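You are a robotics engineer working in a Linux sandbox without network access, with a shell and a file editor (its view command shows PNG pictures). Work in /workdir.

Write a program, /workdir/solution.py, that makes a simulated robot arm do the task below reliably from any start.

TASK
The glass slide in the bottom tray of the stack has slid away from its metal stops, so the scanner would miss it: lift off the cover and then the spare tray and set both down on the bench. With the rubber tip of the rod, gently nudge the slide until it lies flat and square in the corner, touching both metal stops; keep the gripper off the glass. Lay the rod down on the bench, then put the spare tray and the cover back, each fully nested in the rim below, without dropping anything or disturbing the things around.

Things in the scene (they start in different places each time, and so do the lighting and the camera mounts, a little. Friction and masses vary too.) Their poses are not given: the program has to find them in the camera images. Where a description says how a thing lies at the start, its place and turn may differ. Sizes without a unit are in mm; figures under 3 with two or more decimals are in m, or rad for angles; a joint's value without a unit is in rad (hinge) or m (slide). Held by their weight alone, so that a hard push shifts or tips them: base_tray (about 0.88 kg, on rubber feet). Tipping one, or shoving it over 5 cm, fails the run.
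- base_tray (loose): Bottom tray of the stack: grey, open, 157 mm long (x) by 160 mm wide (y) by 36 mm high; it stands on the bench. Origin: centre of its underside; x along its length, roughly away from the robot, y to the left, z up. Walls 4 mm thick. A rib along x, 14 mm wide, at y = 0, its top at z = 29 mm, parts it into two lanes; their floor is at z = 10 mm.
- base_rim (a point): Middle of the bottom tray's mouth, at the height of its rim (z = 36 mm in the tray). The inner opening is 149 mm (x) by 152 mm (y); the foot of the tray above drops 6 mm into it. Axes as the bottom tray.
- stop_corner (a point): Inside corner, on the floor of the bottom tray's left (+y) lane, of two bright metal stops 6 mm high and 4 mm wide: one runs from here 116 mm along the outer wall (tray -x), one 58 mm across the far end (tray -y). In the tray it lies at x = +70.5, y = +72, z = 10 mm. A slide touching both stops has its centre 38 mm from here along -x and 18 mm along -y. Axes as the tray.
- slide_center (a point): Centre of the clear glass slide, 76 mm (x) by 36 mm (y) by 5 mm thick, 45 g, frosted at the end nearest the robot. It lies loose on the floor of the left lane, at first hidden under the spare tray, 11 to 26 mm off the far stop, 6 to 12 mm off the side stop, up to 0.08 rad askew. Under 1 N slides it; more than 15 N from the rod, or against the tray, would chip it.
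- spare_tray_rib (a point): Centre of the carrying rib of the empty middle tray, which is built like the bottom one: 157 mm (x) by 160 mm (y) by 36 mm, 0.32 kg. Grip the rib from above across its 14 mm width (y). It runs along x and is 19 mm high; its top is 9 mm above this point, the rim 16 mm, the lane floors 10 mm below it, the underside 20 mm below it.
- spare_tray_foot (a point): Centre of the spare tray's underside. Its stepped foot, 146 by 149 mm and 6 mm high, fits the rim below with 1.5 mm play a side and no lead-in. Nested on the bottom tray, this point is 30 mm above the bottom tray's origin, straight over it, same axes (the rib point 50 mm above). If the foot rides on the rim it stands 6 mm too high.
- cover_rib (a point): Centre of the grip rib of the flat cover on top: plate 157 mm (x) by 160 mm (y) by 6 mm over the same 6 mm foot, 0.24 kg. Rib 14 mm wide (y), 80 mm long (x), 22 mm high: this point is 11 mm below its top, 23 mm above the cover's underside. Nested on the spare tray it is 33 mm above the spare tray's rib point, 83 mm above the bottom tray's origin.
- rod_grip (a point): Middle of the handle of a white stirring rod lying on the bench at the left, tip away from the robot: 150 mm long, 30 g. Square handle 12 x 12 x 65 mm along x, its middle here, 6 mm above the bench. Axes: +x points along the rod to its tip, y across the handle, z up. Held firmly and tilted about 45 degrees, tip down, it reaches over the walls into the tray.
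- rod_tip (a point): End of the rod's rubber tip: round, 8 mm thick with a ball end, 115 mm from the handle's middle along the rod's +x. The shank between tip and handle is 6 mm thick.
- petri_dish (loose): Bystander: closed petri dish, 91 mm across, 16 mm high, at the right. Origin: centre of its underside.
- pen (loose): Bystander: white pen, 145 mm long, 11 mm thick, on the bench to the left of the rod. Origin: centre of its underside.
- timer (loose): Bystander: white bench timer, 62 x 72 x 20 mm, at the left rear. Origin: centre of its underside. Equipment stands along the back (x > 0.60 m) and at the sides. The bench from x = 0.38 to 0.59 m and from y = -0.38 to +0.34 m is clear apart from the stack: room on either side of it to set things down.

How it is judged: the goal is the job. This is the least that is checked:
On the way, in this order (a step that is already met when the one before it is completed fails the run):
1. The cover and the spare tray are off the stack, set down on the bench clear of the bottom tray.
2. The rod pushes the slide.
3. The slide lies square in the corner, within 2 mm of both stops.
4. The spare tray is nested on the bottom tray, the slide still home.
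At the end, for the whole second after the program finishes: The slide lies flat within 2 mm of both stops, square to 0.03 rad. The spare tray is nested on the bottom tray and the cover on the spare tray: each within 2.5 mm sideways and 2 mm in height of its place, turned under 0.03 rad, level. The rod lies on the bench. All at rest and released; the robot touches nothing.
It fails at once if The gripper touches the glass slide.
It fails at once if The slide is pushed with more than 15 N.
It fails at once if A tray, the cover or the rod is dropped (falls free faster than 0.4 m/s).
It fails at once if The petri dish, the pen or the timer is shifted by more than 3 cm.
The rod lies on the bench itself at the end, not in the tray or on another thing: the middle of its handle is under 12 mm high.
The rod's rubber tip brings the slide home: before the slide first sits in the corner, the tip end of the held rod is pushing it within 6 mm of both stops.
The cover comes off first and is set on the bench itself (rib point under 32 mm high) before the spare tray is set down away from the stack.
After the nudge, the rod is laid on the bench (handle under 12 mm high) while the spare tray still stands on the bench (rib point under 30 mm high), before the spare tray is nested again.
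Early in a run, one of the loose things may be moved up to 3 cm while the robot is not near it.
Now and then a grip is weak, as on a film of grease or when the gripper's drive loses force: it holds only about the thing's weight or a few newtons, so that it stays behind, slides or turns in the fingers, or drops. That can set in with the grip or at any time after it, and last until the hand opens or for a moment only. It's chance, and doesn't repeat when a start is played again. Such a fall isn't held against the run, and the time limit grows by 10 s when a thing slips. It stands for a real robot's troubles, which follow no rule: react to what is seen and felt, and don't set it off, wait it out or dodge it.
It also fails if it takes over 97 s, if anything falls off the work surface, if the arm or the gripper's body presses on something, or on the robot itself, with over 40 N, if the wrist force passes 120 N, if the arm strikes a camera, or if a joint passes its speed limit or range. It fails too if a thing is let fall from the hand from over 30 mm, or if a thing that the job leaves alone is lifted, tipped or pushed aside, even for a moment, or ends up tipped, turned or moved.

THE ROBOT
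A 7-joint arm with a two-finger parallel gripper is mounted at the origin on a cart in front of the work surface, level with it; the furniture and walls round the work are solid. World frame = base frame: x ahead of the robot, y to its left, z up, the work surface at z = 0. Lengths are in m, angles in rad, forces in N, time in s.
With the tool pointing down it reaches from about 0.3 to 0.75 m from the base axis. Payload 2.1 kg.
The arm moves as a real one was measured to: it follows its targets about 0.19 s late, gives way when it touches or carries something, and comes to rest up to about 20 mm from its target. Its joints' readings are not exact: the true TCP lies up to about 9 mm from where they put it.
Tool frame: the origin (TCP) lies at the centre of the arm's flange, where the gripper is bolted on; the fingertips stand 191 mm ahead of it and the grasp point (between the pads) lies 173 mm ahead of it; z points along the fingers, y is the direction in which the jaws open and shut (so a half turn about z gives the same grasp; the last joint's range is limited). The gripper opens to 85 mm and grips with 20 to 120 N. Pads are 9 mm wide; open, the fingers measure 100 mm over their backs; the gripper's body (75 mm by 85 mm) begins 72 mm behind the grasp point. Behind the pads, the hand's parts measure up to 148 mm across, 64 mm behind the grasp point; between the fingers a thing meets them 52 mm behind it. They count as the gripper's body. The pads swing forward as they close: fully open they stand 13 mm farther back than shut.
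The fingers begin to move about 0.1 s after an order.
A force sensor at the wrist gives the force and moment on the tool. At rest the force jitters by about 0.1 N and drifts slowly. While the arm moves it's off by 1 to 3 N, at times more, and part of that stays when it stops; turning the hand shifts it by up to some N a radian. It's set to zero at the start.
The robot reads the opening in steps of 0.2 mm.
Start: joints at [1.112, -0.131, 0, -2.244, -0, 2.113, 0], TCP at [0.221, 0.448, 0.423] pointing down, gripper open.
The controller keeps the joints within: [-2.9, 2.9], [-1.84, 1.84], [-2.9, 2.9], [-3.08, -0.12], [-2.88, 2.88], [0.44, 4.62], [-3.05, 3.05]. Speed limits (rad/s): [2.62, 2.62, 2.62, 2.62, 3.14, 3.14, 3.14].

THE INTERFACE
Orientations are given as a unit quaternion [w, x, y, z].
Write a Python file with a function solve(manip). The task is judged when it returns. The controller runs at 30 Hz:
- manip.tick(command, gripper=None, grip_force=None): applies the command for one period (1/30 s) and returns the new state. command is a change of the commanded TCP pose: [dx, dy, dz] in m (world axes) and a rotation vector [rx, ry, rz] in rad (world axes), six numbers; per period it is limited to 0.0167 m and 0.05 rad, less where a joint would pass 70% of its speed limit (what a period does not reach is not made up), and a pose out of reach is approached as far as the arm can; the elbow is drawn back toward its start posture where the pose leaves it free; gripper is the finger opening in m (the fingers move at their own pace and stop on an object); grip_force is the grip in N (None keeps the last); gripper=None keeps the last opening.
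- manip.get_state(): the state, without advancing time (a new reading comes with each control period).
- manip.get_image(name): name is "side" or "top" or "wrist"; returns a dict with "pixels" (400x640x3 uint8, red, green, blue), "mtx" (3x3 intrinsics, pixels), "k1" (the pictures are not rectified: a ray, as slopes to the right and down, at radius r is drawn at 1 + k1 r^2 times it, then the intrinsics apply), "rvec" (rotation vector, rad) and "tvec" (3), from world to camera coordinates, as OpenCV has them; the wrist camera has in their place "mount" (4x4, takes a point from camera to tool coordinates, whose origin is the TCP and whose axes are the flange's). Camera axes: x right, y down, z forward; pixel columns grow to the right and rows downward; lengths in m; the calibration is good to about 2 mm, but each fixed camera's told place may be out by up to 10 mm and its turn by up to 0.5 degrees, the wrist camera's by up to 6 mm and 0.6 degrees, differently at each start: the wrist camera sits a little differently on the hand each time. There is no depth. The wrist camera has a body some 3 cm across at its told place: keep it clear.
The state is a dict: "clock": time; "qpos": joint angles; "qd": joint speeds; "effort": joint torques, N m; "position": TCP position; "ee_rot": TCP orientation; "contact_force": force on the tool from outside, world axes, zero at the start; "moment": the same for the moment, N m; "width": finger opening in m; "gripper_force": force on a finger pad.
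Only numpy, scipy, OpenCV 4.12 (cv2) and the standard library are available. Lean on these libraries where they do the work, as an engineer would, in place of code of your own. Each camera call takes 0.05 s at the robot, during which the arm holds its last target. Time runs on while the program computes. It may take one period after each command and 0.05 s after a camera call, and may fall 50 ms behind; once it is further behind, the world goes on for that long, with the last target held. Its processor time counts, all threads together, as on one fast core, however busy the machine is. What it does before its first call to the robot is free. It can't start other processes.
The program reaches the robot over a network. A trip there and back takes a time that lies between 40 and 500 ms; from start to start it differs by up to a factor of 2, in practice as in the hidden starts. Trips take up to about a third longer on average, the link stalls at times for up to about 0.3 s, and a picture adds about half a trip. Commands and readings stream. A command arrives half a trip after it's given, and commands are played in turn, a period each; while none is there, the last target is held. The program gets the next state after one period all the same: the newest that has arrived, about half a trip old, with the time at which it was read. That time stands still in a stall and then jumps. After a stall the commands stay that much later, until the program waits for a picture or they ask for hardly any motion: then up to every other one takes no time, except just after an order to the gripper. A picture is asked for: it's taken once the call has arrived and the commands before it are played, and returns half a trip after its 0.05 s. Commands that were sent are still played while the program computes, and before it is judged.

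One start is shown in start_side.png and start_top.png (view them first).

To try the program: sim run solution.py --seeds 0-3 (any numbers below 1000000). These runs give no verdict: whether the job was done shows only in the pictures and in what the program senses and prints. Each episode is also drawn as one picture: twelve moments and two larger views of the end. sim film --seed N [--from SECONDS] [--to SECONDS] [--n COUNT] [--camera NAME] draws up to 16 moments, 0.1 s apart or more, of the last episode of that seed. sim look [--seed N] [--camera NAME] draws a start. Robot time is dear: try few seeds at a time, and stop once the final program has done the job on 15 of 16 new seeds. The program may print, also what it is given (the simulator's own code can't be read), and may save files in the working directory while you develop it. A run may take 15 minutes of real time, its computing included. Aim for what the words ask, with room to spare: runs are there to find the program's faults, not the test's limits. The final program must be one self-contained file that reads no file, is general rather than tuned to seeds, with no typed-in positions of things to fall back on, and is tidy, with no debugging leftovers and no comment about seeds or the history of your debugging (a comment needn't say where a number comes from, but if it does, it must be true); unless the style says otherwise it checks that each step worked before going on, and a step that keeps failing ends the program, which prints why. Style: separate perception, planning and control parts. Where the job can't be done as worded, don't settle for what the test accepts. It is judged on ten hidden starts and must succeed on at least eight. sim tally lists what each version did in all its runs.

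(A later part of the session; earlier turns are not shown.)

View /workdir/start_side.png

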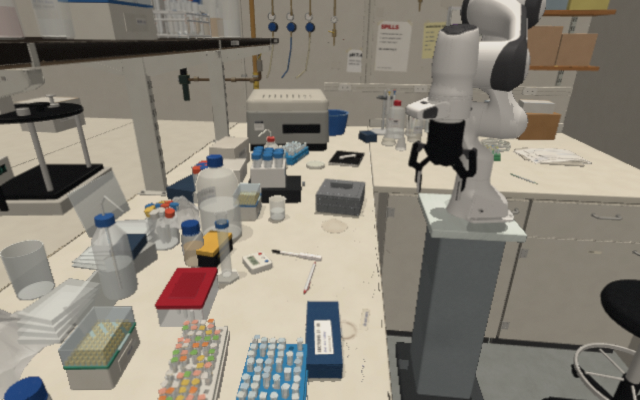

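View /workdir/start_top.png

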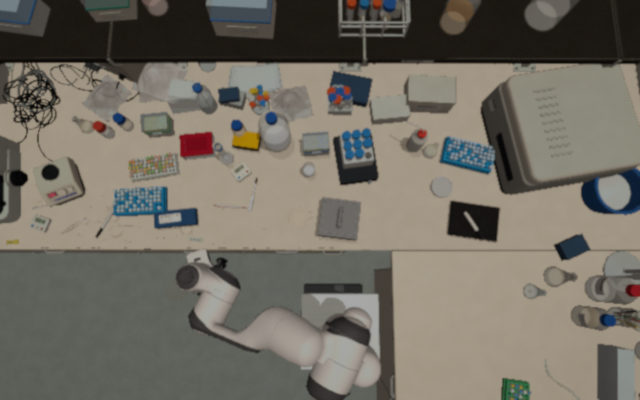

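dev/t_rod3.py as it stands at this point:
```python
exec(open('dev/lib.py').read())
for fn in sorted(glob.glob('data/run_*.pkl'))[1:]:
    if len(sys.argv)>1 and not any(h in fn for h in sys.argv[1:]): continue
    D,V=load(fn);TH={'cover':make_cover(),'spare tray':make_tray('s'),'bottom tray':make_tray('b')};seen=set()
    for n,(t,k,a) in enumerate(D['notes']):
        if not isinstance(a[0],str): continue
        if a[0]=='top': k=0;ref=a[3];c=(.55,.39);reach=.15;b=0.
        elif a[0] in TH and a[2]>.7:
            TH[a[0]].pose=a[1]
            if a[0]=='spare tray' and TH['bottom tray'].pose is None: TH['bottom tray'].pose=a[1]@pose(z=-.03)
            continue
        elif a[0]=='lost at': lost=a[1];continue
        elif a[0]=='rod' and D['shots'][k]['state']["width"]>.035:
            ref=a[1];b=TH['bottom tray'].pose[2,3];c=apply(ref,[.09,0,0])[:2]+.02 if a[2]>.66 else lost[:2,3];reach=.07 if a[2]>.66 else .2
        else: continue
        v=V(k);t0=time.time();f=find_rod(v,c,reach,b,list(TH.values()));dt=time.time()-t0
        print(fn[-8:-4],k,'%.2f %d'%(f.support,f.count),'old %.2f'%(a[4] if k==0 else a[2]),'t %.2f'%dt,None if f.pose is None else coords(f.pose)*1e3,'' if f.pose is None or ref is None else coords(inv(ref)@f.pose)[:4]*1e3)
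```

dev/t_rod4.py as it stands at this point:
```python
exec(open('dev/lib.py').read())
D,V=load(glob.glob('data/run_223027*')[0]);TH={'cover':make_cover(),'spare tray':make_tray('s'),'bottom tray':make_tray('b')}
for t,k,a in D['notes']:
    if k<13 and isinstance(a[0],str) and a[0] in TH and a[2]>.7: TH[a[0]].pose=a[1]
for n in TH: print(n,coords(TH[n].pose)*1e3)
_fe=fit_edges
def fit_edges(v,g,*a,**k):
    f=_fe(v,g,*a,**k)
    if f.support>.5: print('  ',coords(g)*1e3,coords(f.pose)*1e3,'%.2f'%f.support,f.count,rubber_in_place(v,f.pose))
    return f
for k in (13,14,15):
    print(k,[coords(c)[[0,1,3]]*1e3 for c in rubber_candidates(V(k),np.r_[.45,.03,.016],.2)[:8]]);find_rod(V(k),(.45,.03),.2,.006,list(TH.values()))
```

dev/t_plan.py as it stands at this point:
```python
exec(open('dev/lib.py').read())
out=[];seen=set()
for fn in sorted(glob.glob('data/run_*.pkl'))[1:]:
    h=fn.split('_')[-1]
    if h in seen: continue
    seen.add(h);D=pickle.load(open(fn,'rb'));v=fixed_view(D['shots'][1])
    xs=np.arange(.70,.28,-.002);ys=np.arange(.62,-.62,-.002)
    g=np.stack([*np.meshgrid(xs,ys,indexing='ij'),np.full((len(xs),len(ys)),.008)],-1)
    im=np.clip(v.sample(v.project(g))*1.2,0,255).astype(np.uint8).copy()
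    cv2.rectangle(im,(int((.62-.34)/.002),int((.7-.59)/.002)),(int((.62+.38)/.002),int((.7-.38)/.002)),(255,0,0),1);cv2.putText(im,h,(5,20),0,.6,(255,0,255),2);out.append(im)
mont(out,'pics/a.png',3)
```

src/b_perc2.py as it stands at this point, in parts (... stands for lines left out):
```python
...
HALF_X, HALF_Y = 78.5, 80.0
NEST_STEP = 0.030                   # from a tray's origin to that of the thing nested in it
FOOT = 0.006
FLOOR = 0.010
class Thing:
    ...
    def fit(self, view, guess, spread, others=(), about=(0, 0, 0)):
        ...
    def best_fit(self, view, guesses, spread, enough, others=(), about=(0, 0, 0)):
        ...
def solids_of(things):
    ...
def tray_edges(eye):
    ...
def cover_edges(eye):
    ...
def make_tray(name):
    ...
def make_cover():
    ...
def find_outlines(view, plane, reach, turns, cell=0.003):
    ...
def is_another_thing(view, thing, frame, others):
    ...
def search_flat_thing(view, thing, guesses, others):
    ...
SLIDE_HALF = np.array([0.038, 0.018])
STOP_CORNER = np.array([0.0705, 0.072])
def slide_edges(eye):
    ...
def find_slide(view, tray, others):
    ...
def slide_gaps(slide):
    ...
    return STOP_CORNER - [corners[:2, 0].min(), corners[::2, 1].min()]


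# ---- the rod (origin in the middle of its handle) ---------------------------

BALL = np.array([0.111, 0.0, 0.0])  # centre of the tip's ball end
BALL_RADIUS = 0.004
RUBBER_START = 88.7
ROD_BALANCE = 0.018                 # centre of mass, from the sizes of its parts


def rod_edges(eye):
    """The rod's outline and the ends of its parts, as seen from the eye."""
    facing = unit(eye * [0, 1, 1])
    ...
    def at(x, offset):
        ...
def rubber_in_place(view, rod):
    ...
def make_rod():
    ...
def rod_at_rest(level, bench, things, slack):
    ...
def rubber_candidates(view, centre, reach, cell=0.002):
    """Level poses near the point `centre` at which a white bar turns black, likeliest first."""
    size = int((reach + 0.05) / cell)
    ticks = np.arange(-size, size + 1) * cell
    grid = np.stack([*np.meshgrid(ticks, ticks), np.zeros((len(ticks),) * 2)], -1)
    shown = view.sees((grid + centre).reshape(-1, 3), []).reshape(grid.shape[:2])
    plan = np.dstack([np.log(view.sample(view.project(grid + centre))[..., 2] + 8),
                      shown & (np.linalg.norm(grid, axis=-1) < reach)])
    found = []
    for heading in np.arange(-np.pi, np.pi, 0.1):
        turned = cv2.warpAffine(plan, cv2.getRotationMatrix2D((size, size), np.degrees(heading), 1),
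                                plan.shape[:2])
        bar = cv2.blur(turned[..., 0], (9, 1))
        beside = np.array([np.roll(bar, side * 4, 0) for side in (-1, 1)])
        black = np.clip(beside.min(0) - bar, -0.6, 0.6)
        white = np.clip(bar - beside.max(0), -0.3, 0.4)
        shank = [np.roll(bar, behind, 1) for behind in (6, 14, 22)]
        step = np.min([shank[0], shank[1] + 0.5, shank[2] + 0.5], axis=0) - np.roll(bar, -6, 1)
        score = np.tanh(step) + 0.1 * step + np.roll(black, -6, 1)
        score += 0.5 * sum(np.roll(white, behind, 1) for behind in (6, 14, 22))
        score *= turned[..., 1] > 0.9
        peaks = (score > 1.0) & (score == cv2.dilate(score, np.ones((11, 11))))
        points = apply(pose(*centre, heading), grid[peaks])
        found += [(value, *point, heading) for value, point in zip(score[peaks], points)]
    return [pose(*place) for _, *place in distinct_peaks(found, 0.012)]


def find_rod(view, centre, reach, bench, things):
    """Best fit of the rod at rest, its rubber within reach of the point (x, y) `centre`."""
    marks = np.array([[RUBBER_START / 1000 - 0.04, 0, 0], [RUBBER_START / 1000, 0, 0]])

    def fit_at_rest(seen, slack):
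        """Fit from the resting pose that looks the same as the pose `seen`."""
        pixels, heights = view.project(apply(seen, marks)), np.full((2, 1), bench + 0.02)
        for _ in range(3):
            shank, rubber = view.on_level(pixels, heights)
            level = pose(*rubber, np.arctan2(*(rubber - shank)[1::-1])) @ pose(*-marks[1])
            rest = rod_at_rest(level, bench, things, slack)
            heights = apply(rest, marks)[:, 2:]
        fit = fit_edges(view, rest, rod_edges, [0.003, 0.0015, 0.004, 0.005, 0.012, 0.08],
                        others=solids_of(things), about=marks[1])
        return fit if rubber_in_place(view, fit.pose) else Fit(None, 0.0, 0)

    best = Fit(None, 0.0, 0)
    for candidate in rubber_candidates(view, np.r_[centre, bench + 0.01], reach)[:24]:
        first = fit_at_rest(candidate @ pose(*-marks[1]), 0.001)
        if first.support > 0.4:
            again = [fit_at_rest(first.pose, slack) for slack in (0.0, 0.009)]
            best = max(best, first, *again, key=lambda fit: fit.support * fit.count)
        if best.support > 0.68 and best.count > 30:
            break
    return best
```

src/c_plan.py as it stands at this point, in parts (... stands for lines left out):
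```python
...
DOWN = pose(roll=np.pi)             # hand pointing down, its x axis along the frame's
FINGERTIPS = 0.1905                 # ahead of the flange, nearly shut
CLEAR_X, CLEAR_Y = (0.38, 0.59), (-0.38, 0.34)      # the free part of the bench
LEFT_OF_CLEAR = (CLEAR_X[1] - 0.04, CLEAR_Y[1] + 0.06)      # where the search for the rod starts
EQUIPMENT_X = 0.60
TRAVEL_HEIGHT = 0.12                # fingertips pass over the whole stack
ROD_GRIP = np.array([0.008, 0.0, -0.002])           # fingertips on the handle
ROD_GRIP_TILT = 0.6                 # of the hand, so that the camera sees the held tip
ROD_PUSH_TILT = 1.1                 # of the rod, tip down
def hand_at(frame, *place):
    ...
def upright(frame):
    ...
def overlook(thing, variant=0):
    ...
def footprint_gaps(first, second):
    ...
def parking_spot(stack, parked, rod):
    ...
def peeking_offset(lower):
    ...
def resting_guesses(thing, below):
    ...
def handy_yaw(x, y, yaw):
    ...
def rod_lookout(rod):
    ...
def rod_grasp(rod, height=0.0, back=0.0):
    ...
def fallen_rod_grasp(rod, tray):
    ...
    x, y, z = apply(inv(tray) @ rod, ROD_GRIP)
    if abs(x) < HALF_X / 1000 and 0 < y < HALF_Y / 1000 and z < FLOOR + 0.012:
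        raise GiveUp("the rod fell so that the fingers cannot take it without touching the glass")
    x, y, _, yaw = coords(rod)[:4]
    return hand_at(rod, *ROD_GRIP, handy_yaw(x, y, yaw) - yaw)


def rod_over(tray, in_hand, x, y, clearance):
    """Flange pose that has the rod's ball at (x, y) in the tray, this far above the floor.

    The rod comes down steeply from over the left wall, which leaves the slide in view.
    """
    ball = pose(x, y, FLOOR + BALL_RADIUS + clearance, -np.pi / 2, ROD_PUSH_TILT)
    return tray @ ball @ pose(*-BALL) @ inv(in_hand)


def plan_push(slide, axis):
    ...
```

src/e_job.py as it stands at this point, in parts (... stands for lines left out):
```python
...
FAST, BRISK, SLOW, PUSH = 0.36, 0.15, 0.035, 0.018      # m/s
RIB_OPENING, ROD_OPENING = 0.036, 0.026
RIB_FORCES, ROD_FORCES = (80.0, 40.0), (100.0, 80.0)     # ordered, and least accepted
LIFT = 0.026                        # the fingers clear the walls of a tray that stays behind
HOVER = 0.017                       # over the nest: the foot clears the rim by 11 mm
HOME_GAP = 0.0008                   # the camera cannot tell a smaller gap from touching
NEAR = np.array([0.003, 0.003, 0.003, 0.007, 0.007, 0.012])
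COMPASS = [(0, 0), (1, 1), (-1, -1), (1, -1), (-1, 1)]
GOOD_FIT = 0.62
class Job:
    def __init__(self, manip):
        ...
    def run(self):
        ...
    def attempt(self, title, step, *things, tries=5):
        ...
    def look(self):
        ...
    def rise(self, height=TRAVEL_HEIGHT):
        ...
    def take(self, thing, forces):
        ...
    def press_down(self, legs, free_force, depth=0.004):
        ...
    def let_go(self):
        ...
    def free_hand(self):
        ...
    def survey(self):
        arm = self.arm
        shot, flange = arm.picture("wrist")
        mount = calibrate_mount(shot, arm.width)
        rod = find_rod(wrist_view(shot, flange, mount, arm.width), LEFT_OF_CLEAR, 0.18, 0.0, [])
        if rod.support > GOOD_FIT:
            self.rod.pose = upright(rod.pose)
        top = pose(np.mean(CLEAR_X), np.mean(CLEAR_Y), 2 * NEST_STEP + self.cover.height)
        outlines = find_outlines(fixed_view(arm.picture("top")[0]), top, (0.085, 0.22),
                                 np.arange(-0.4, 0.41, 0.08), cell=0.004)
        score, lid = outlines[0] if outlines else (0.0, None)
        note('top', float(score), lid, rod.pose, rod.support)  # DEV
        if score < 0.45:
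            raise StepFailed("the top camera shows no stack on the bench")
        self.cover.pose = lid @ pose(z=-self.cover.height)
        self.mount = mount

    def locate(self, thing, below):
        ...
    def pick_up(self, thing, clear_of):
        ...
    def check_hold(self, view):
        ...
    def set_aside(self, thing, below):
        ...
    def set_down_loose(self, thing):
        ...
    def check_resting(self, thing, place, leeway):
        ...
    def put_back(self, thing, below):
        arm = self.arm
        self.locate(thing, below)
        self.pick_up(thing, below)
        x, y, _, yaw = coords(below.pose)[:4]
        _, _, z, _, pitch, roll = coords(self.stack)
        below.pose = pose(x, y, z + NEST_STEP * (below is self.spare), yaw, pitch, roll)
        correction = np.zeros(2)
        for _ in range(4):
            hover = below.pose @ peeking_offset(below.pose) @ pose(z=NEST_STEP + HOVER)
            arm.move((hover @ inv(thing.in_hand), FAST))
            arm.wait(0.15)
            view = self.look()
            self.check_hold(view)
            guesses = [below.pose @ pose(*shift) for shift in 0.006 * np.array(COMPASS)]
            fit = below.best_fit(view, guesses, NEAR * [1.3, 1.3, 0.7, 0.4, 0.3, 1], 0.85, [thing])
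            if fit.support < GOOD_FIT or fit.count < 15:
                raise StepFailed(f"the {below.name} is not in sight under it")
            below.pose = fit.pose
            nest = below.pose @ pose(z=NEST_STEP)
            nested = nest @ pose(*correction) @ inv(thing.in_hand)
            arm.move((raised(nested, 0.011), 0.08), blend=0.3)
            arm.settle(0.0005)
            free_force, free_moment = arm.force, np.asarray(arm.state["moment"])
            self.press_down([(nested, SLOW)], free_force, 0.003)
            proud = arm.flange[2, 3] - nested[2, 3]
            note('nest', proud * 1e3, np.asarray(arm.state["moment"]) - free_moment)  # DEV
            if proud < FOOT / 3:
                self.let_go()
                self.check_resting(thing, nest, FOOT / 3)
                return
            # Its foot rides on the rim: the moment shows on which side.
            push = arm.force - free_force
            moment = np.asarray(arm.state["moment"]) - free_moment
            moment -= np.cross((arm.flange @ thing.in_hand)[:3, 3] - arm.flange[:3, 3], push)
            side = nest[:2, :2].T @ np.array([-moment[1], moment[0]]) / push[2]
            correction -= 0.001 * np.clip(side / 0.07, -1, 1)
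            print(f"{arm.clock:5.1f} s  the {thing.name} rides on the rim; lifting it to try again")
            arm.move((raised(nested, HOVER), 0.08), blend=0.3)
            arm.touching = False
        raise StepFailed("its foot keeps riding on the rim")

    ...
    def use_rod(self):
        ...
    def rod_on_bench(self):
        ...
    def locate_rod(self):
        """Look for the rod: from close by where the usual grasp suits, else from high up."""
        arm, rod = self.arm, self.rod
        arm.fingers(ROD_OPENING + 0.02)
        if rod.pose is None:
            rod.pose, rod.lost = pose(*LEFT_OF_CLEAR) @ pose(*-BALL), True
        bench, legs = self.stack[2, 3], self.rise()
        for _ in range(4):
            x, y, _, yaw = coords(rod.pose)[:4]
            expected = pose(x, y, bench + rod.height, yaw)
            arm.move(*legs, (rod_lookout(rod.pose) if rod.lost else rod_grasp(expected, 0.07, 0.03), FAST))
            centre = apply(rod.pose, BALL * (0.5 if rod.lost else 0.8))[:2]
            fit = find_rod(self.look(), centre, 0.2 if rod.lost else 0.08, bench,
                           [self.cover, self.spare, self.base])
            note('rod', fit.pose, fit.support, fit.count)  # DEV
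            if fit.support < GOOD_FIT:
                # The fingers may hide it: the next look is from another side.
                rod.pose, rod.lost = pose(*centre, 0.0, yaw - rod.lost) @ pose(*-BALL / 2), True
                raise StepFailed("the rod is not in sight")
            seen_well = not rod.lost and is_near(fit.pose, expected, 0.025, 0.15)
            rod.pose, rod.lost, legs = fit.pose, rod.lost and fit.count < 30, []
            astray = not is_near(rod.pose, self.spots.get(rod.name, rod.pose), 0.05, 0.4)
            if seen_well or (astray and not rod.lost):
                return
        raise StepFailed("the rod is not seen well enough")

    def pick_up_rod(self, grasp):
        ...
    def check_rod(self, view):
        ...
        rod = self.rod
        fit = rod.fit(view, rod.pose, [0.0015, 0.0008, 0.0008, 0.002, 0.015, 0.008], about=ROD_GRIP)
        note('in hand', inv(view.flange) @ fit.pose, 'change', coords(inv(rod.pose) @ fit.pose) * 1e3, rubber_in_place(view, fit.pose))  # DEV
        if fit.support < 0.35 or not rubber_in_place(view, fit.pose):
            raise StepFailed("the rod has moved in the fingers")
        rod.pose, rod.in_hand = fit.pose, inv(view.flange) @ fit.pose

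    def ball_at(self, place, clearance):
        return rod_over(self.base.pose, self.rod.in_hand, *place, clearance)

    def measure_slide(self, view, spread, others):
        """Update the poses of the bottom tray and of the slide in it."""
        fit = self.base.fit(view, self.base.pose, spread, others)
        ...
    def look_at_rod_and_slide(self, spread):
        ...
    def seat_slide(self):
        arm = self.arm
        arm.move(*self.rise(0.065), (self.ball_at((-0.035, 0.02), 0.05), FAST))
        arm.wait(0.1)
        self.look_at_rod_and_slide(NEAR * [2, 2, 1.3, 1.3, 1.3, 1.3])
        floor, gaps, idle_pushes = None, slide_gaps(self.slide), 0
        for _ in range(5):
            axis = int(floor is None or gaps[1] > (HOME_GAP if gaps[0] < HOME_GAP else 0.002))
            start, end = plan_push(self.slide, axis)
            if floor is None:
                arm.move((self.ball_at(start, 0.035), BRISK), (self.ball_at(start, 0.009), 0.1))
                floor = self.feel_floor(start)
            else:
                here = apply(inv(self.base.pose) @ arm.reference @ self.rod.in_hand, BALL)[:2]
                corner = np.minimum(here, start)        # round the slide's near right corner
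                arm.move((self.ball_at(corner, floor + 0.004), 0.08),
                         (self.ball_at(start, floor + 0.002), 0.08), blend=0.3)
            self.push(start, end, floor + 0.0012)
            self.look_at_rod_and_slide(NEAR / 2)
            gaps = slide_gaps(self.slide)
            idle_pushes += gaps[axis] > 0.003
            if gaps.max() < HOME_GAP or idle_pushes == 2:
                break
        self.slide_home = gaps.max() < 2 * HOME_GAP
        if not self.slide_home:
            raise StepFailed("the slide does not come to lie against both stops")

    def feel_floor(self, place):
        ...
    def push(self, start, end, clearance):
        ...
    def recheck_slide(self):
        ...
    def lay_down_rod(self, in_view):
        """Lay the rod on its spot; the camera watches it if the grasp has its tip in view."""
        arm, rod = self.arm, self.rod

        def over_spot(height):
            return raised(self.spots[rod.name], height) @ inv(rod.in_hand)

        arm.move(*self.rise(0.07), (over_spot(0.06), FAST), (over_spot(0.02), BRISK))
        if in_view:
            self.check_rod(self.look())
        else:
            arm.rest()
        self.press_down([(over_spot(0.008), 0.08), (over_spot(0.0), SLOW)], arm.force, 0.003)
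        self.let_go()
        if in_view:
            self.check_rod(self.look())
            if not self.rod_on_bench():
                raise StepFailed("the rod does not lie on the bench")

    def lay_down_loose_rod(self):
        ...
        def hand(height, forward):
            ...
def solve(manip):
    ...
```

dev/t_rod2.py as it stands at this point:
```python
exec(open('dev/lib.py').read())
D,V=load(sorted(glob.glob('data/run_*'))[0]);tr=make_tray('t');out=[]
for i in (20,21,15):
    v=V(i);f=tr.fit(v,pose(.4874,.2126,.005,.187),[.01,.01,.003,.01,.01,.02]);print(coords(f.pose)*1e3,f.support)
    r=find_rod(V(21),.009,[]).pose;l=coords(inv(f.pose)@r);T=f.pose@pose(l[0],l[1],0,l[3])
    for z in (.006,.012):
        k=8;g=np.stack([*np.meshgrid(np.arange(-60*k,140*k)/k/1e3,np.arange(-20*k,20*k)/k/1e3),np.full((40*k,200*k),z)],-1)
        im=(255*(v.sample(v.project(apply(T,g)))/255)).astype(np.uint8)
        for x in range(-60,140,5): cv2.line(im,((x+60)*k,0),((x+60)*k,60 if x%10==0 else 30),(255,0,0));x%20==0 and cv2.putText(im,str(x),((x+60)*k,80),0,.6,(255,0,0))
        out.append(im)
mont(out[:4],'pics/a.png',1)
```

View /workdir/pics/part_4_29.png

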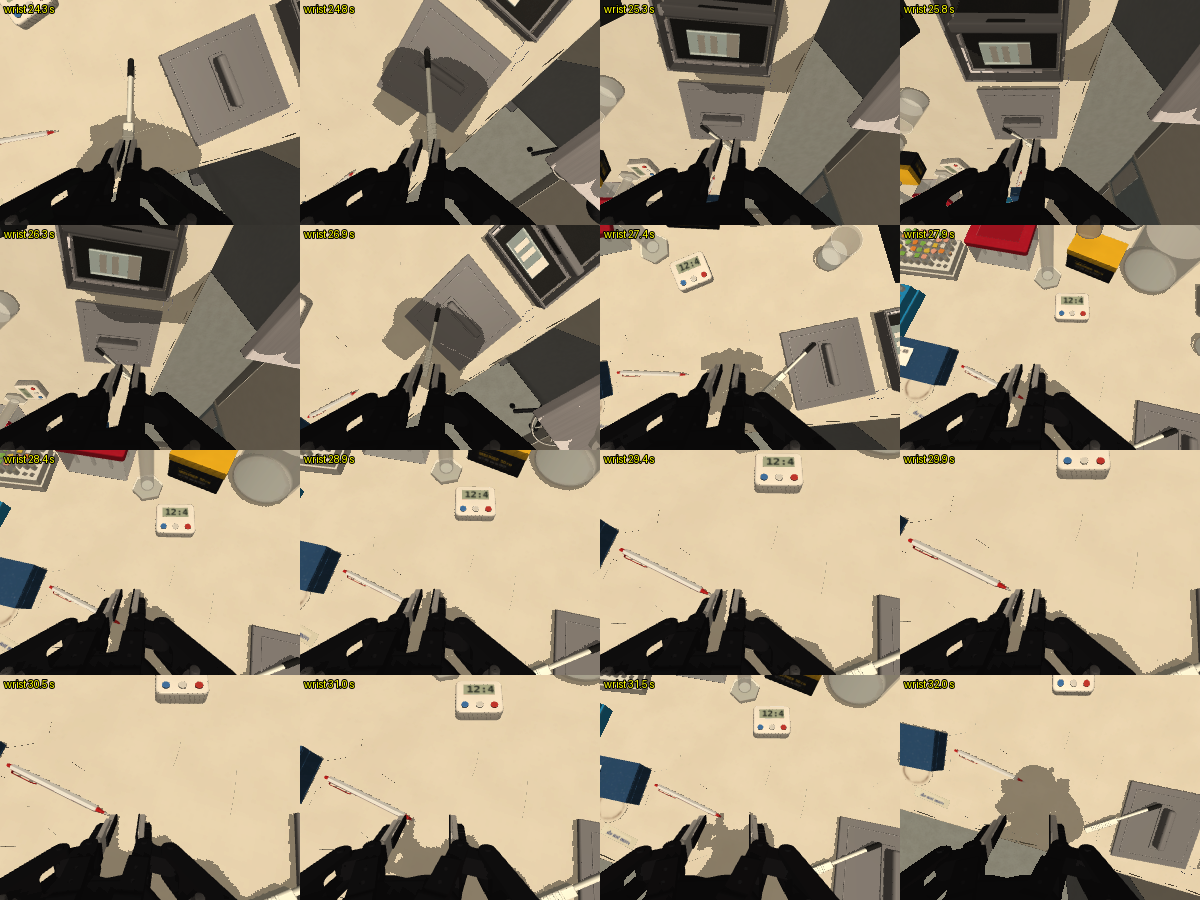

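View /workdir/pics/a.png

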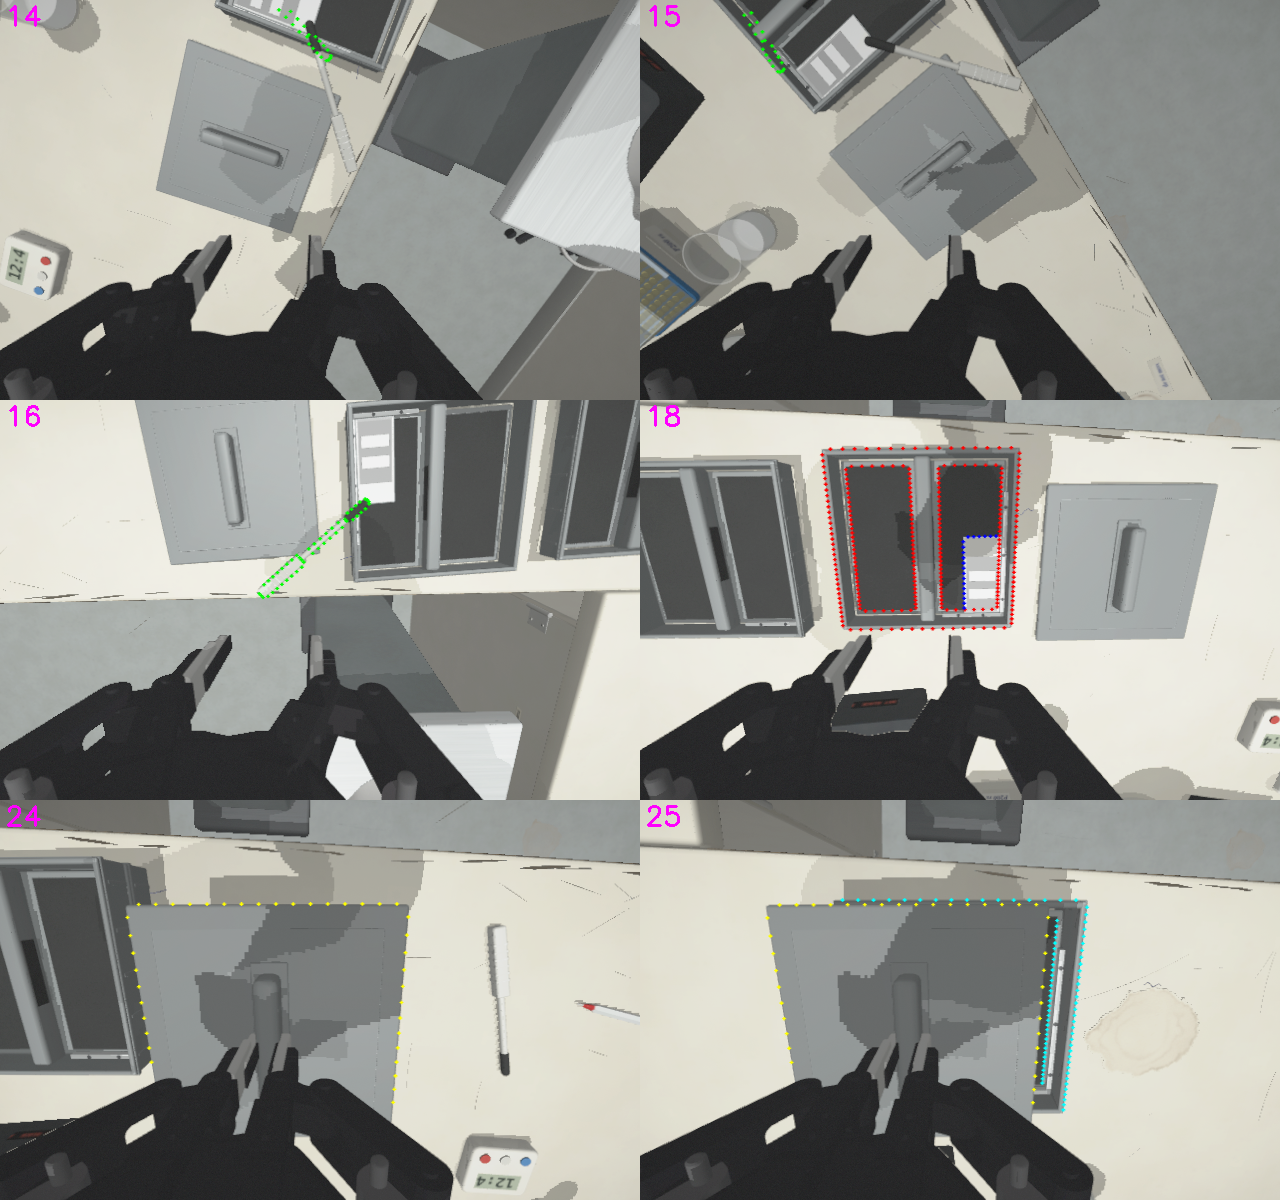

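```bash
cd /workdir && cat > dev/t_z.py <<'E'
exec(open('dev/lib.py').read())
for fn in sorted(glob.glob('data/run_*.pkl'))[2:]:
    D=pickle.load(open(fn,'rb'));N=D['notes'];first=None;row=[]
    for i,(t,k,a) in enumerate(N):
        if a[0]=='spare tray' and first is None and a[2]>.8: first=a[1]
        if a[0]=='nest':
            low=[b for _,_,b in N[:i] if isinstance(b[0],str) and b[0] in('spare tray','bottom tray')][-1]
            prior=first[2,3]-.03*(low[0]=='bottom tray')
            rest=[b for _,_,b in N[i:] if b[0]=='resting'][0][1]
            row.append('%s peek-prior %5.2f contact-prior %5.2f rest xy %s'%(low[0][:3],(low[1][2,3]-prior)*1e3,(low[1][2,3]-prior)*1e3+a[1],rest[:2]))
    if row: print(fn[-8:-4],' | '.join(row))
E
python3 dev/t_z.py
cat > dev/t_rod4.py <<'E'
exec(open('dev/lib.py').read())
D,V=load(glob.glob('data/run_223530_9504*')[0]);TH={'cover':make_cover(),'spare tray':make_tray('s'),'bottom tray':make_tray('b')}
for t,k,a in D['notes']:
    if k<14 and isinstance(a[0],str) and a[0] in TH and a[2]>.7: TH[a[0]].pose=a[1]
_fe=fit_edges
def fit_edges(v,g,*a,**k):
    f=_fe(v,g,*a,**k)
    if np.linalg.norm(g[:2,3]-[.369,.14])<.04: print('  ',coords(g)*1e3,coords(f.pose)*1e3,'%.2f'%f.support,f.count,rubber_in_place(v,f.pose))
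    return f
T=pose(.3689,.1407,.0183,-.8286,-.2617)
for k in (14,15,16):
    v=V(k);j=v.on_level(v.project(apply(T,[.0887,0,0])),.016)[0];C=rubber_candidates(v,np.r_[.43,.14,.016],.2)
    print(k,j,[(i,coords(c)[[0,1,3]]*1e3) for i,c in enumerate(C) if np.linalg.norm(c[:3,3]-j)<.025],len(C));find_rod(v,(.43,.14),.2,.006,list(TH.values()))
E
python3 dev/t_rod4.py
```

```text
7287 bot peek-prior -0.10 contact-prior -0.21 rest xy [-0.16  0.07] | spa peek-prior  0.15 contact-prior -0.18 rest xy [-1.37 -0.18]
_533 bot peek-prior -0.45 contact-prior -0.51 rest xy [-0.55 -0.16] | spa peek-prior -0.24 contact-prior -0.63 rest xy [ 0.82 -0.37]
3245 bot peek-prior -0.40 contact-prior -0.56 rest xy [0.61 0.16] | spa peek-prior -0.16 contact-prior -0.35 rest xy [ 0.11 -0.09]
8537 bot peek-prior  1.21 contact-prior  4.10 rest xy [ 0.46 -0.61] | bot peek-prior -0.30 contact-prior -0.51 rest xy [0.16 0.11] | spa peek-prior -0.18 contact-prior -0.51 rest xy [ 1.02 -0.37]
5250 bot peek-prior -0.71 contact-prior -0.90 rest xy [-0.2  -0.28] | spa peek-prior -0.31 contact-prior -0.70 rest xy [-1.11  0.24]
3845 bot peek-prior -0.41 contact-prior -0.49 rest xy [0.13 0.08] | spa peek-prior -0.14 contact-prior -0.72 rest xy [-0.9   0.15]
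6_17 bot peek-prior -0.44 contact-prior -0.90 rest xy [ 0.43 -0.5 ] | spa peek-prior -0.22 contact-prior -0.81 rest xy [-1.25 -0.16]
9102 bot peek-prior -0.23 contact-prior -0.17 rest xy [ 0.5  -0.06] | spa peek-prior  0.03 contact-prior  0.17 rest xy [ 0.89 -0.3 ]
7716 bot peek-prior -0.31 contact-prior -0.75 rest xy [-0.25 -0.7 ] | spa peek-prior -0.07 contact-prior -0.55 rest xy [-1.45 -0.37]
6259 bot peek-prior -0.11 contact-prior -0.17 rest xy [0.8  0.08] | spa peek-prior  0.02 contact-prior  0.81 rest xy [ 1.55 -0.96]
8159 bot peek-prior -0.47 contact-prior -0.60 rest xy [ 0.78 -0.24] | spa peek-prior -0.23 contact-prior -0.48 rest xy [ 0.8  -0.12]
1331 bot peek-prior -0.42 contact-prior -1.00 rest xy [-0.01 -0.22] | spa peek-prior -0.33 contact-prior -0.58 rest xy [-1.74 -0.28]
7223 bot peek-prior -0.07 contact-prior -0.69 rest xy [-0.37 -0.27] | spa peek-prior  0.35 contact-prior -0.26 rest xy [-1.65 -0.14]
8383 bot peek-prior -0.29 contact-prior -0.77 rest xy [ 0.55 -0.33] | spa peek-prior -0.10 contact-prior -0.78 rest xy [ 0.54 -0.13]
6572 bot peek-prior -0.43 contact-prior -0.74 rest xy [ 0.41 -0.34] | spa peek-prior -0.25 contact-prior -0.23 rest xy [-0.89 -0.01]
3845 bot peek-prior  0.03 contact-prior -0.63 rest xy [ 0.49 -0.04] | spa peek-prior  0.16 contact-prior -0.26 rest xy [ 0.11 -0.14]
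9504 bot peek-prior  0.16 contact-prior -0.98 rest xy [ 0.44 -0.42] | spa peek-prior  1.29 contact-prior  2.06 rest xy [-0.97 -0.01] | spa peek-prior  1.33 contact-prior -1.23 rest xy [0.05 0.4 ]
7287 bot peek-prior -0.31 contact-prior -0.39 rest xy [-0.26  0.27] | spa peek-prior  0.04 contact-prior -0.35 rest xy [-1.25 -0.11]
14 [0.43 0.07 0.02] [(0, array([ 445.47,   61.87, 2658.41])), (1, array([ 429.17,   74.89, -841.59])), (4, array([414.51,  65.57, 258.41])), (7, array([ 430.76,   59.48, -241.59])), (19, array([  443.84,    74.61, -2041.59]))] 40
   [ 368.05  143.49   20.74 -828.73 -260.      0.  ] [ 370.95  140.52   20.26 -841.08 -259.36    3.2 ] 0.87 48 True
   [ 369.34  142.35   20.74 -841.02 -260.      0.  ] [ 370.95  140.52   20.25 -841.28 -258.96    0.16] 0.87 48 True
   [ 369.19  142.56   21.51 -839.97 -280.     -0.  ] [ 371.24  140.1    18.64 -840.13 -285.12    0.32] 0.88 48 True
15 [0.43 0.07 0.02] [(11, array([ 440.93,   60.12, 2758.41])), (12, array([  432.55,    73.78, -1441.59])), (40, array([  451.34,    74.3 , -2441.59])), (41, array([ 427.86,   56.07, -241.59]))] 42
   [  399.02   155.13    23.14 -2241.59     0.       0.  ] [  394.56   161.9     22.32 -2151.81    -0.47    -0.01] 0.26 36 True
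16 [0.43 0.08 0.02] [(5, array([ 438.71,   65.33, 2758.41])), (8, array([ 420.07,   75.86, -741.59])), (28, array([409.62,  68.41, 258.41])), (32, array([ 424.65,   59.95, -141.59])), (35, array([  433.1 ,    76.17, -2741.59]))] 56
   [ 355.04  135.99   20.74 -710.15 -260.      0.  ] [ 368.85  140.43   16.34 -828.26 -264.85   29.51] 0.86 48 True
   [ 367.36  142.67   20.74 -828.39 -260.     -0.  ] [ 368.91  140.69   18.21 -828.7  -261.23   -0.7 ] 0.87 48 True
   [ 367.4   142.72   21.51 -826.15 -280.      0.  ] [ 369.17  140.32   17.8  -826.09 -283.87   -0.81] 0.89 48 True
```

```bash
cd /workdir && python3 - <<'E'
p='/workdir/src/b_perc2.py';s=open(p).read()
s=s.replace('''        points = apply(pose(*centre, heading), grid[peaks])
        found += [(value, *point, heading) for value, point in zip(score[peaks], points)]
    return [pose(*place) for _, *place in distinct_peaks(found, 0.012)]
''','''        shanks = apply(pose(*centre, heading), grid[peaks] - [0.025, 0, 0])
        found += [(value, *point, heading) for value, point in zip(score[peaks], shanks)]
    return [pose(*place) @ pose(0.025) for _, *place in distinct_peaks(found, 0.012)]
''').replace("reach)[:24]","reach)[:32]")
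open(p,'w').write(s)
p='/workdir/src/c_plan.py';s=open(p).read()
s=s.replace('''def rod_over(''','''def rod_halfway(start, end):
    """Pose of the carried rod between two others, back from the bench's edge in case it falls."""
    _, *middle = np.mean([coords(rod @ pose(*BALL)) for rod in (start, end)], axis=0)
    return pose(CLEAR_X[1] - 0.04, *middle) @ pose(*-BALL)


def rod_over(''')
open(p,'w').write(s)
p='/workdir/src/e_job.py';s=open(p).read()
s=s.replace('''        arm.move(*self.rise(0.065), (self.ball_at((-0.035, 0.02), 0.05), FAST))
''','''        self.carry_rod(self.ball_at((-0.035, 0.02), 0.05))
''')
s=s.replace('''        arm.move(*self.rise(0.07), (over_spot(0.06), FAST), (over_spot(0.02), BRISK))
        if in_view:
            self.check_rod(self.look())
        else:
            arm.rest()
''','''        if in_view:
            self.carry_rod(over_spot(0.06), (over_spot(0.02), BRISK))
            self.check_rod(self.look())
        else:
            arm.move(*self.rise(0.07), (over_spot(0.06), FAST), (over_spot(0.02), BRISK))
            arm.rest()
''')
s=s.replace('''    def ball_at(self''','''    def carry_rod(self, to, *further):
        in_hand, up = self.rod.in_hand, self.rise(0.068)[0]
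        halfway = rod_halfway(up[0] @ in_hand, to @ in_hand) @ inv(in_hand)
        self.arm.move(up, (halfway, FAST), (to, FAST), *further)

    def ball_at(self''')
s=s.replace('''                # The fingers may hide it: the next look is from another side.
                rod.pose, rod.lost''','''                # The next look is from another side, over the way that the rod is carried.
                if rod.lost and rod.name in self.spots:
                    centre = (centre + self.spots[rod.name][:2, 3] + self.stack[:2, 3]) / 3
                rod.pose, rod.lost''')
s=s.replace("0.2 if rod.lost else 0.08","0.22 if rod.lost else 0.08")
s=s.replace("NEAR * [1.3, 1.3, 0.7, 0.4, 0.3, 1], 0.85","NEAR * [1.3, 1.3, 0.12, 0.4, 0.3, 1], 0.85")
open(p,'w').write(s)
E
python3 dev/t_rod4.py;  python3 dev/t_rod3.py | awk '{ if ($3<0.72 || $8>0.6) print }' | cut -c1-170
cat > dev/t_peek.py <<'E'
exec(open('dev/lib.py').read())
for h in ('223530_9504','223479_3845','222973_1331','222580_6259'):
    D,V=load(glob.glob('data/run_%s*'%h)[0]);N=D['notes'];first=[a[1] for _,_,a in N if isinstance(a[0],str) and a[0]=='spare tray' and a[2]>.8][0]
    for i,(t,k,a) in enumerate(N):
        if a[0]=='nest':
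            kk,low=[(kk,b) for _,kk,b in N[:i] if isinstance(b[0],str) and b[0] in('spare tray','bottom tray')][-1]
            held=make_cover() if low[0]=='spare tray' else make_tray('s');held.pose=V(kk).flange@[b[1] for _,_,b in N[:i] if b[0]=='in hand'][-1]
            c=coords(low[1]);f0=coords(first);g=pose(c[0],c[1],f0[2]-.03*(low[0]=='bottom tray'),c[3],*f0[4:])
            for sz in (.7,.12):
                f=make_tray('b').fit(V(kk),g,NEAR*[1.3,1.3,sz,.4,.3,1],[held]);print(h,kk,sz,coords(inv(g)@f.pose)*1e3,'%.2f'%f.support)
E
python3 dev/t_peek.py
```

```text
14 [0.43 0.07 0.02] [(0, array([ 445.47,   61.87, 2658.41])), (1, array([ 441.91,   53.5 , 2058.41])), (2, array([ 429.17,   74.89, -841.59])), (4, array([  430.47,    76.76, -1241.59])), (11, array([ 422.54,   72.74, -441.59])), (12, array([414.51,  65.57, 258.41])), (14, array([  435.87,    76.14, -1541.59])), (19, array([  440.39,    72.77, -1841.59])), (20, array([ 430.76,   59.48, -241.59])), (24, array([ 445.74,   56.6 , 2358.41])), (34, array([  418.07,    74.23, -2641.59])), (41, array([  446.19,    73.53, -2241.59])), (48, array([  438.04,    73.4 , -2841.59])), (62, array([ 440.41,   73.58, -241.59])), (63, array([ 412.22,   66.  , 2958.41]))] 65
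   [ 368.05  143.49   20.74 -828.73 -260.      0.  ] [ 370.95  140.52   20.26 -841.08 -259.36    3.2 ] 0.87 48 True
   [ 369.34  142.35   20.74 -841.02 -260.      0.  ] [ 370.95  140.52   20.25 -841.28 -258.96    0.16] 0.87 48 True
   [ 369.19  142.56   21.51 -839.97 -280.     -0.  ] [ 371.24  140.1    18.64 -840.13 -285.12    0.32] 0.88 48 True
15 [0.43 0.07 0.02] [(17, array([ 440.93,   60.12, 2758.41])), (19, array([  432.55,    73.78, -1441.59])), (21, array([ 427.52,   70.73, -841.59])), (38, array([430.14,  63.06, 158.41])), (47, array([  440.67,    73.62, -1941.59])), (58, array([ 435.57,   70.65, -241.59]))] 68
   [ 365.27  140.75   20.91 -811.88 -260.      0.  ] [ 368.68  136.94   18.29 -822.59 -267.57    1.76] 0.86 48 True
   [ 366.86  139.3    20.91 -823.21 -260.      0.  ] [ 368.68  136.91   18.24 -823.02 -266.71   -1.  ] 0.86 48 True
   [ 366.57  139.8    22.34 -820.75 -280.      0.  ] [ 368.68  136.95   18.39 -820.88 -283.78   -0.92] 0.86 48 True
16 [0.43 0.08 0.02] [(9, array([ 438.71,   65.33, 2758.41])), (11, array([ 420.07,   75.86, -741.59])), (13, array([  429.8 ,    79.47, -1441.59])), (27, array([ 417.31,   74.46, -341.59])), (29, array([  434.89,    74.21, -1741.59])), (38, array([ 442.91,   59.42, 2358.41])), (45, array([  425.89,    79.67, -1041.59])), (47, array([409.62,  68.41, 258.41])), (50, array([  440.28,    76.42, -2041.59])), (56, array([ 424.65,   59.95, -141.59])), (60, array([  433.1 ,    76.17, -2741.59]))] 83
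   [ 355.04  135.99   20.74 -710.15 -260.      0.  ] [ 368.85  140.43   16.34 -828.26 -264.85   29.51] 0.86 48 True
   [ 367.36  142.67   20.74 -828.39 -260.     -0.  ] [ 368.91  140.69   18.21 -828.7  -261.23   -0.7 ] 0.87 48 True
   [ 367.4   142.72   21.51 -826.15 -280.      0.  ] [ 369.17  140.32   17.8  -826.09 -283.87   -0.81] 0.89 48 True
3845 0 0.56 11 old 0.47 t 0.78 [ 680.27  468.55    7.5  2877.62    1.41    0.06] [ -132.87   348.38     1.21 -1850.17]
3845 8 0.90 19 old 0.91 t 0.85 [410.5  477.29   9.89 221.81   0.05  -0.  ] [  1.23   6.98  -2.48 -58.19]
9102 0 0.64 48 old 0.65 t 1.31 [486.74 338.17   5.52 322.47  -5.03  -0.33] [-0.3  -0.01 -0.1   0.58]
5811 0 0.71 42 old 0.71 t 0.21 [469.33 460.23   4.3  -21.44  -4.16   0.63] [-0.49 -0.08  0.43  0.04]
5811 16 0.85 17 old 0.48 t 1.17 [  380.12   253.98    11.54 -1365.34     0.46     0.  ] [  203.09     4.89     0.31 -3095.7 ]
5811 17 0.60 25 old 0.27 t 1.14 [  401.91   256.32    12.06 -1570.06     0.27     0.05] [ 138.96 -312.04   -3.44 2984.52]
5811 18 0.83 15 old 0.47 t 1.31 [  379.34   253.78    11.08 -1364.45     0.91     0.  ] [  203.13     5.31    -0.21 -3093.36]
5811 0 0.71 42 old 0.71 t 0.21 [469.33 460.23   4.3  -21.44  -4.16   0.63] [-0.88 -0.16  1.    0.71]
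8383 13 0.72 48 old 0.59 t 0.77 [  455.38   110.43    45.92 -1619.27    -5.17     0.29] [ 2.34 -2.53 23.91 41.95]
8383 14 0.74 48 old 0.59 t 0.89 [  454.52   108.82    44.97 -1621.76    -4.68     0.89] [  179.6     94.15   -36.51 -3107.65]
4176 12 0.00 0 old 0.00 t 1.04 None 
4176 13 0.00 0 old 0.00 t 0.98 None 
4176 14 0.00 0 old 0.00 t 1.01 None 
4176 15 0.00 0 old 0.00 t 0.92 None 
3845 0 0.56 11 old 0.00 t 0.83 [ 680.27  468.55    7.5  2877.62    1.41    0.06] 
9504 14 0.88 48 old 0.57 t 0.61 [ 371.24  140.1    18.72 -840.06 -285.48    0.24] [ 179.03  -42.14  -28.86 2669.43]
9504 15 0.86 48 old 0.46 t 1.09 [ 368.68  136.96   18.39 -820.88 -283.73   -0.9 ] [  193.14   166.22   -28.46 -2238.74]
223530_9504 21 0.7 [ 0.01  0.06  0.01 -0.06 -0.25 -0.  ] 0.98
223530_9504 21 0.12 [ 0.01  0.06  0.   -0.06 -0.25 -0.  ] 0.98
223530_9504 25 0.7 [ 0.   -0.02  1.33 -0.02  0.15 -0.35] 0.96
223530_9504 25 0.12 [-0.01  0.42  0.13  0.05  0.14 -1.17] 0.96
223530_9504 29 0.7 [ 0.   -0.02  1.35  0.02 -0.08 -0.35] 0.95
223530_9504 29 0.12 [ 0.01  0.45  0.13  0.05 -0.08 -1.18] 0.95
223479_3845 18 0.7 [-0.    0.01  0.    0.04 -1.11 -0.05] 0.97
223479_3845 18 0.12 [-0.    0.01  0.    0.04 -1.1  -0.05] 0.97
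223479_3845 22 0.7 [-0.   -0.01  0.18  0.04  0.32 -0.76] 0.95
223479_3845 22 0.12 [-0.    0.03  0.07 -0.04  0.17 -0.64] 0.94
222973_1331 19 0.7 [-0.    0.01 -0.42  0.06 -0.66 -0.17] 0.96
222973_1331 19 0.12 [ 0.02  0.03 -0.25  0.07 -1.12  0.17] 0.96
222973_1331 23 0.7 [ 0.    0.01 -0.33  0.03 -0.18 -0.27] 0.97
222973_1331 23 0.12 [ 0.02  0.02 -0.18  0.02 -0.5   0.03] 0.97
222580_6259 22 0.7 [-0.   -0.   -0.12 -0.01 -0.52 -0.12] 0.88
222580_6259 22 0.12 [-0.01  0.   -0.06 -0.03 -0.75 -0.  ] 0.87
222580_6259 28 0.7 [ 0.   -0.01  0.02 -0.08 -0.58 -0.26] 0.94
222580_6259 28 0.12 [ 0.   -0.01  0.01 -0.07 -0.57 -0.27] 0.93
```

```bash
cd /workdir && sed -i 's/if rod.support > GOOD_FIT:/if rod.support > GOOD_FIT and rod.count >= WHOLE_ROD:/; s/rod.lost and fit.count < 30/rod.lost and fit.count < WHOLE_ROD/' src/e_job.py && sed -i 's/best.support > 0.68 and best.count > 30/best.support > 0.68 and best.count >= WHOLE_ROD/; s/^RUBBER_START = 88.7/RUBBER_START = 88.7\nWHOLE_ROD = 30                      # segments in view that fix its pose well/' src/b_perc2.py
cat > dev/t_x.py <<'E'
exec(open('dev/lib.py').read())
crops=[]
for fn in sorted(glob.glob('data/run_*.pkl'))[2:]:
    D,V=load(fn);N=D['notes']
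    idx=[i for i,(t,k,a) in enumerate(N) if a[0]=='nest']
    if len(idx)<2: continue
    i=idx[-1];H=[(k,b[1]) for _,k,b in N[:i] if b[0]=='in hand'][-2:]
    kr,P=[(k,b[1]) for _,k,b in N[i:] if b[0]=='cover'][0];C=inv(V(kr).flange)@P
    pr=[b for _,k,b in N[:i] if b[0]=='press'][-1];rest=[b for _,_,b in N[i:] if b[0]=='resting'][0][1]
    f=lambda m:(coords(m)*1e3)[[0,2,4]]
    print(fn[-8:-4],'lift',f(H[0][1]),'hover',f(H[1][1]),'after',f(C),'miss x %.2f'%pr[1][0],'rest x %.2f'%rest[0])
    if abs(rest[0])>1.2:
        row=[]
        for k,p in [(k,V(k).flange@m) for k,m in H]+[(kr,P)]:
            v=V(k);c=v.project(apply(p,[-.0785,.03,.01])).astype(int);row.append(draw(v,[(p,cover_edges,(255,255,0))],6,(c[0]-50,c[0]+50,c[1]-12,c[1]+14)))
        crops+=row
mont(crops,'pics/a.png',3)
E
python3 dev/t_x.py
```

```text
7287 lift [ -2.2  209.45  -1.62] hover [ -2.01 209.37  -0.67] after [ -3.57 209.29  -2.82] miss x -0.17 rest x -1.37
_533 lift [ -1.93 207.82   4.97] hover [ -2.95 207.22   4.8 ] after [ -2.58 207.11   3.83] miss x -0.34 rest x 0.82
3245 lift [  0.06 207.56   0.4 ] hover [  0.19 207.46   1.34] after [ -0.33 207.46  -0.49] miss x -0.65 rest x 0.11
8537 lift [  0.39 210.31  -0.62] hover [ -0.79 210.13  -1.62] after [ -0.23 210.    -2.01] miss x -0.47 rest x 1.02
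5250 lift [ -0.67 210.31  -1.25] hover [ -0.48 210.25  -4.4 ] after [ -1.83 210.16  -4.89] miss x -0.16 rest x -1.11
3845 lift [ -1.8  209.48   1.07] hover [ -1.52 209.32   0.28] after [ -2.91 208.89   0.63] miss x -0.40 rest x -0.90
6_17 lift [ -0.5  209.79  -2.21] hover [ -0.36 209.78  -3.57] after [ -1.9  209.71  -6.35] miss x -0.40 rest x -1.25
9102 lift [ -2.77 207.92   0.87] hover [ -2.56 207.81  -0.07] after [ -2.23 207.78  -2.18] miss x -0.41 rest x 0.89
7716 lift [ -1.29 208.96  -1.32] hover [ -1.12 209.01  -0.22] after [ -1.87 208.85  -1.34] miss x 0.66 rest x -1.45
6259 lift [ -0.12 206.67  -0.23] hover [  0.02 206.43  -1.59] after [  0.17 207.26  -3.63] miss x -1.30 rest x 1.55
8159 lift [ -0.71 209.45  -3.78] hover [ -0.46 209.31  -3.29] after [ -0.03 209.29  -5.84] miss x -0.41 rest x 0.80
1331 lift [ -1.27 209.37  -2.87] hover [ -0.93 209.35  -3.74] after [ -2.95 209.1   -4.89] miss x -0.21 rest x -1.74
7223 lift [ -0.3  207.2   10.54] hover [ -0.15 207.11  14.31] after [ -1.74 207.14  12.37] miss x 0.25 rest x -1.65
8383 lift [ -1.05 209.82  -3.12] hover [ -0.8  209.79  -3.34] after [ -0.59 209.77  -8.44] miss x -0.34 rest x 0.54
6572 lift [ -1.38 208.86  -1.01] hover [ -1.25 208.66  -1.89] after [ -2.74 208.68  -2.19] miss x -0.57 rest x -0.89
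3845 lift [ -1.93 209.6   -3.76] hover [ -2.67 209.56  -0.87] after [ -2.9  209.53   0.04] miss x -0.38 rest x 0.11
9504 lift [  0.79 208.76  -5.06] hover [  0.59 209.09  -8.05] after [  0.82 208.15  -6.95] miss x 0.15 rest x 0.05
7287 lift [ -2.8  209.52  -4.72] hover [ -2.66 209.44  -4.71] after [ -3.74 209.16  -5.3 ] miss x 0.08 rest x -1.25
```

View /workdir/pics/a.png

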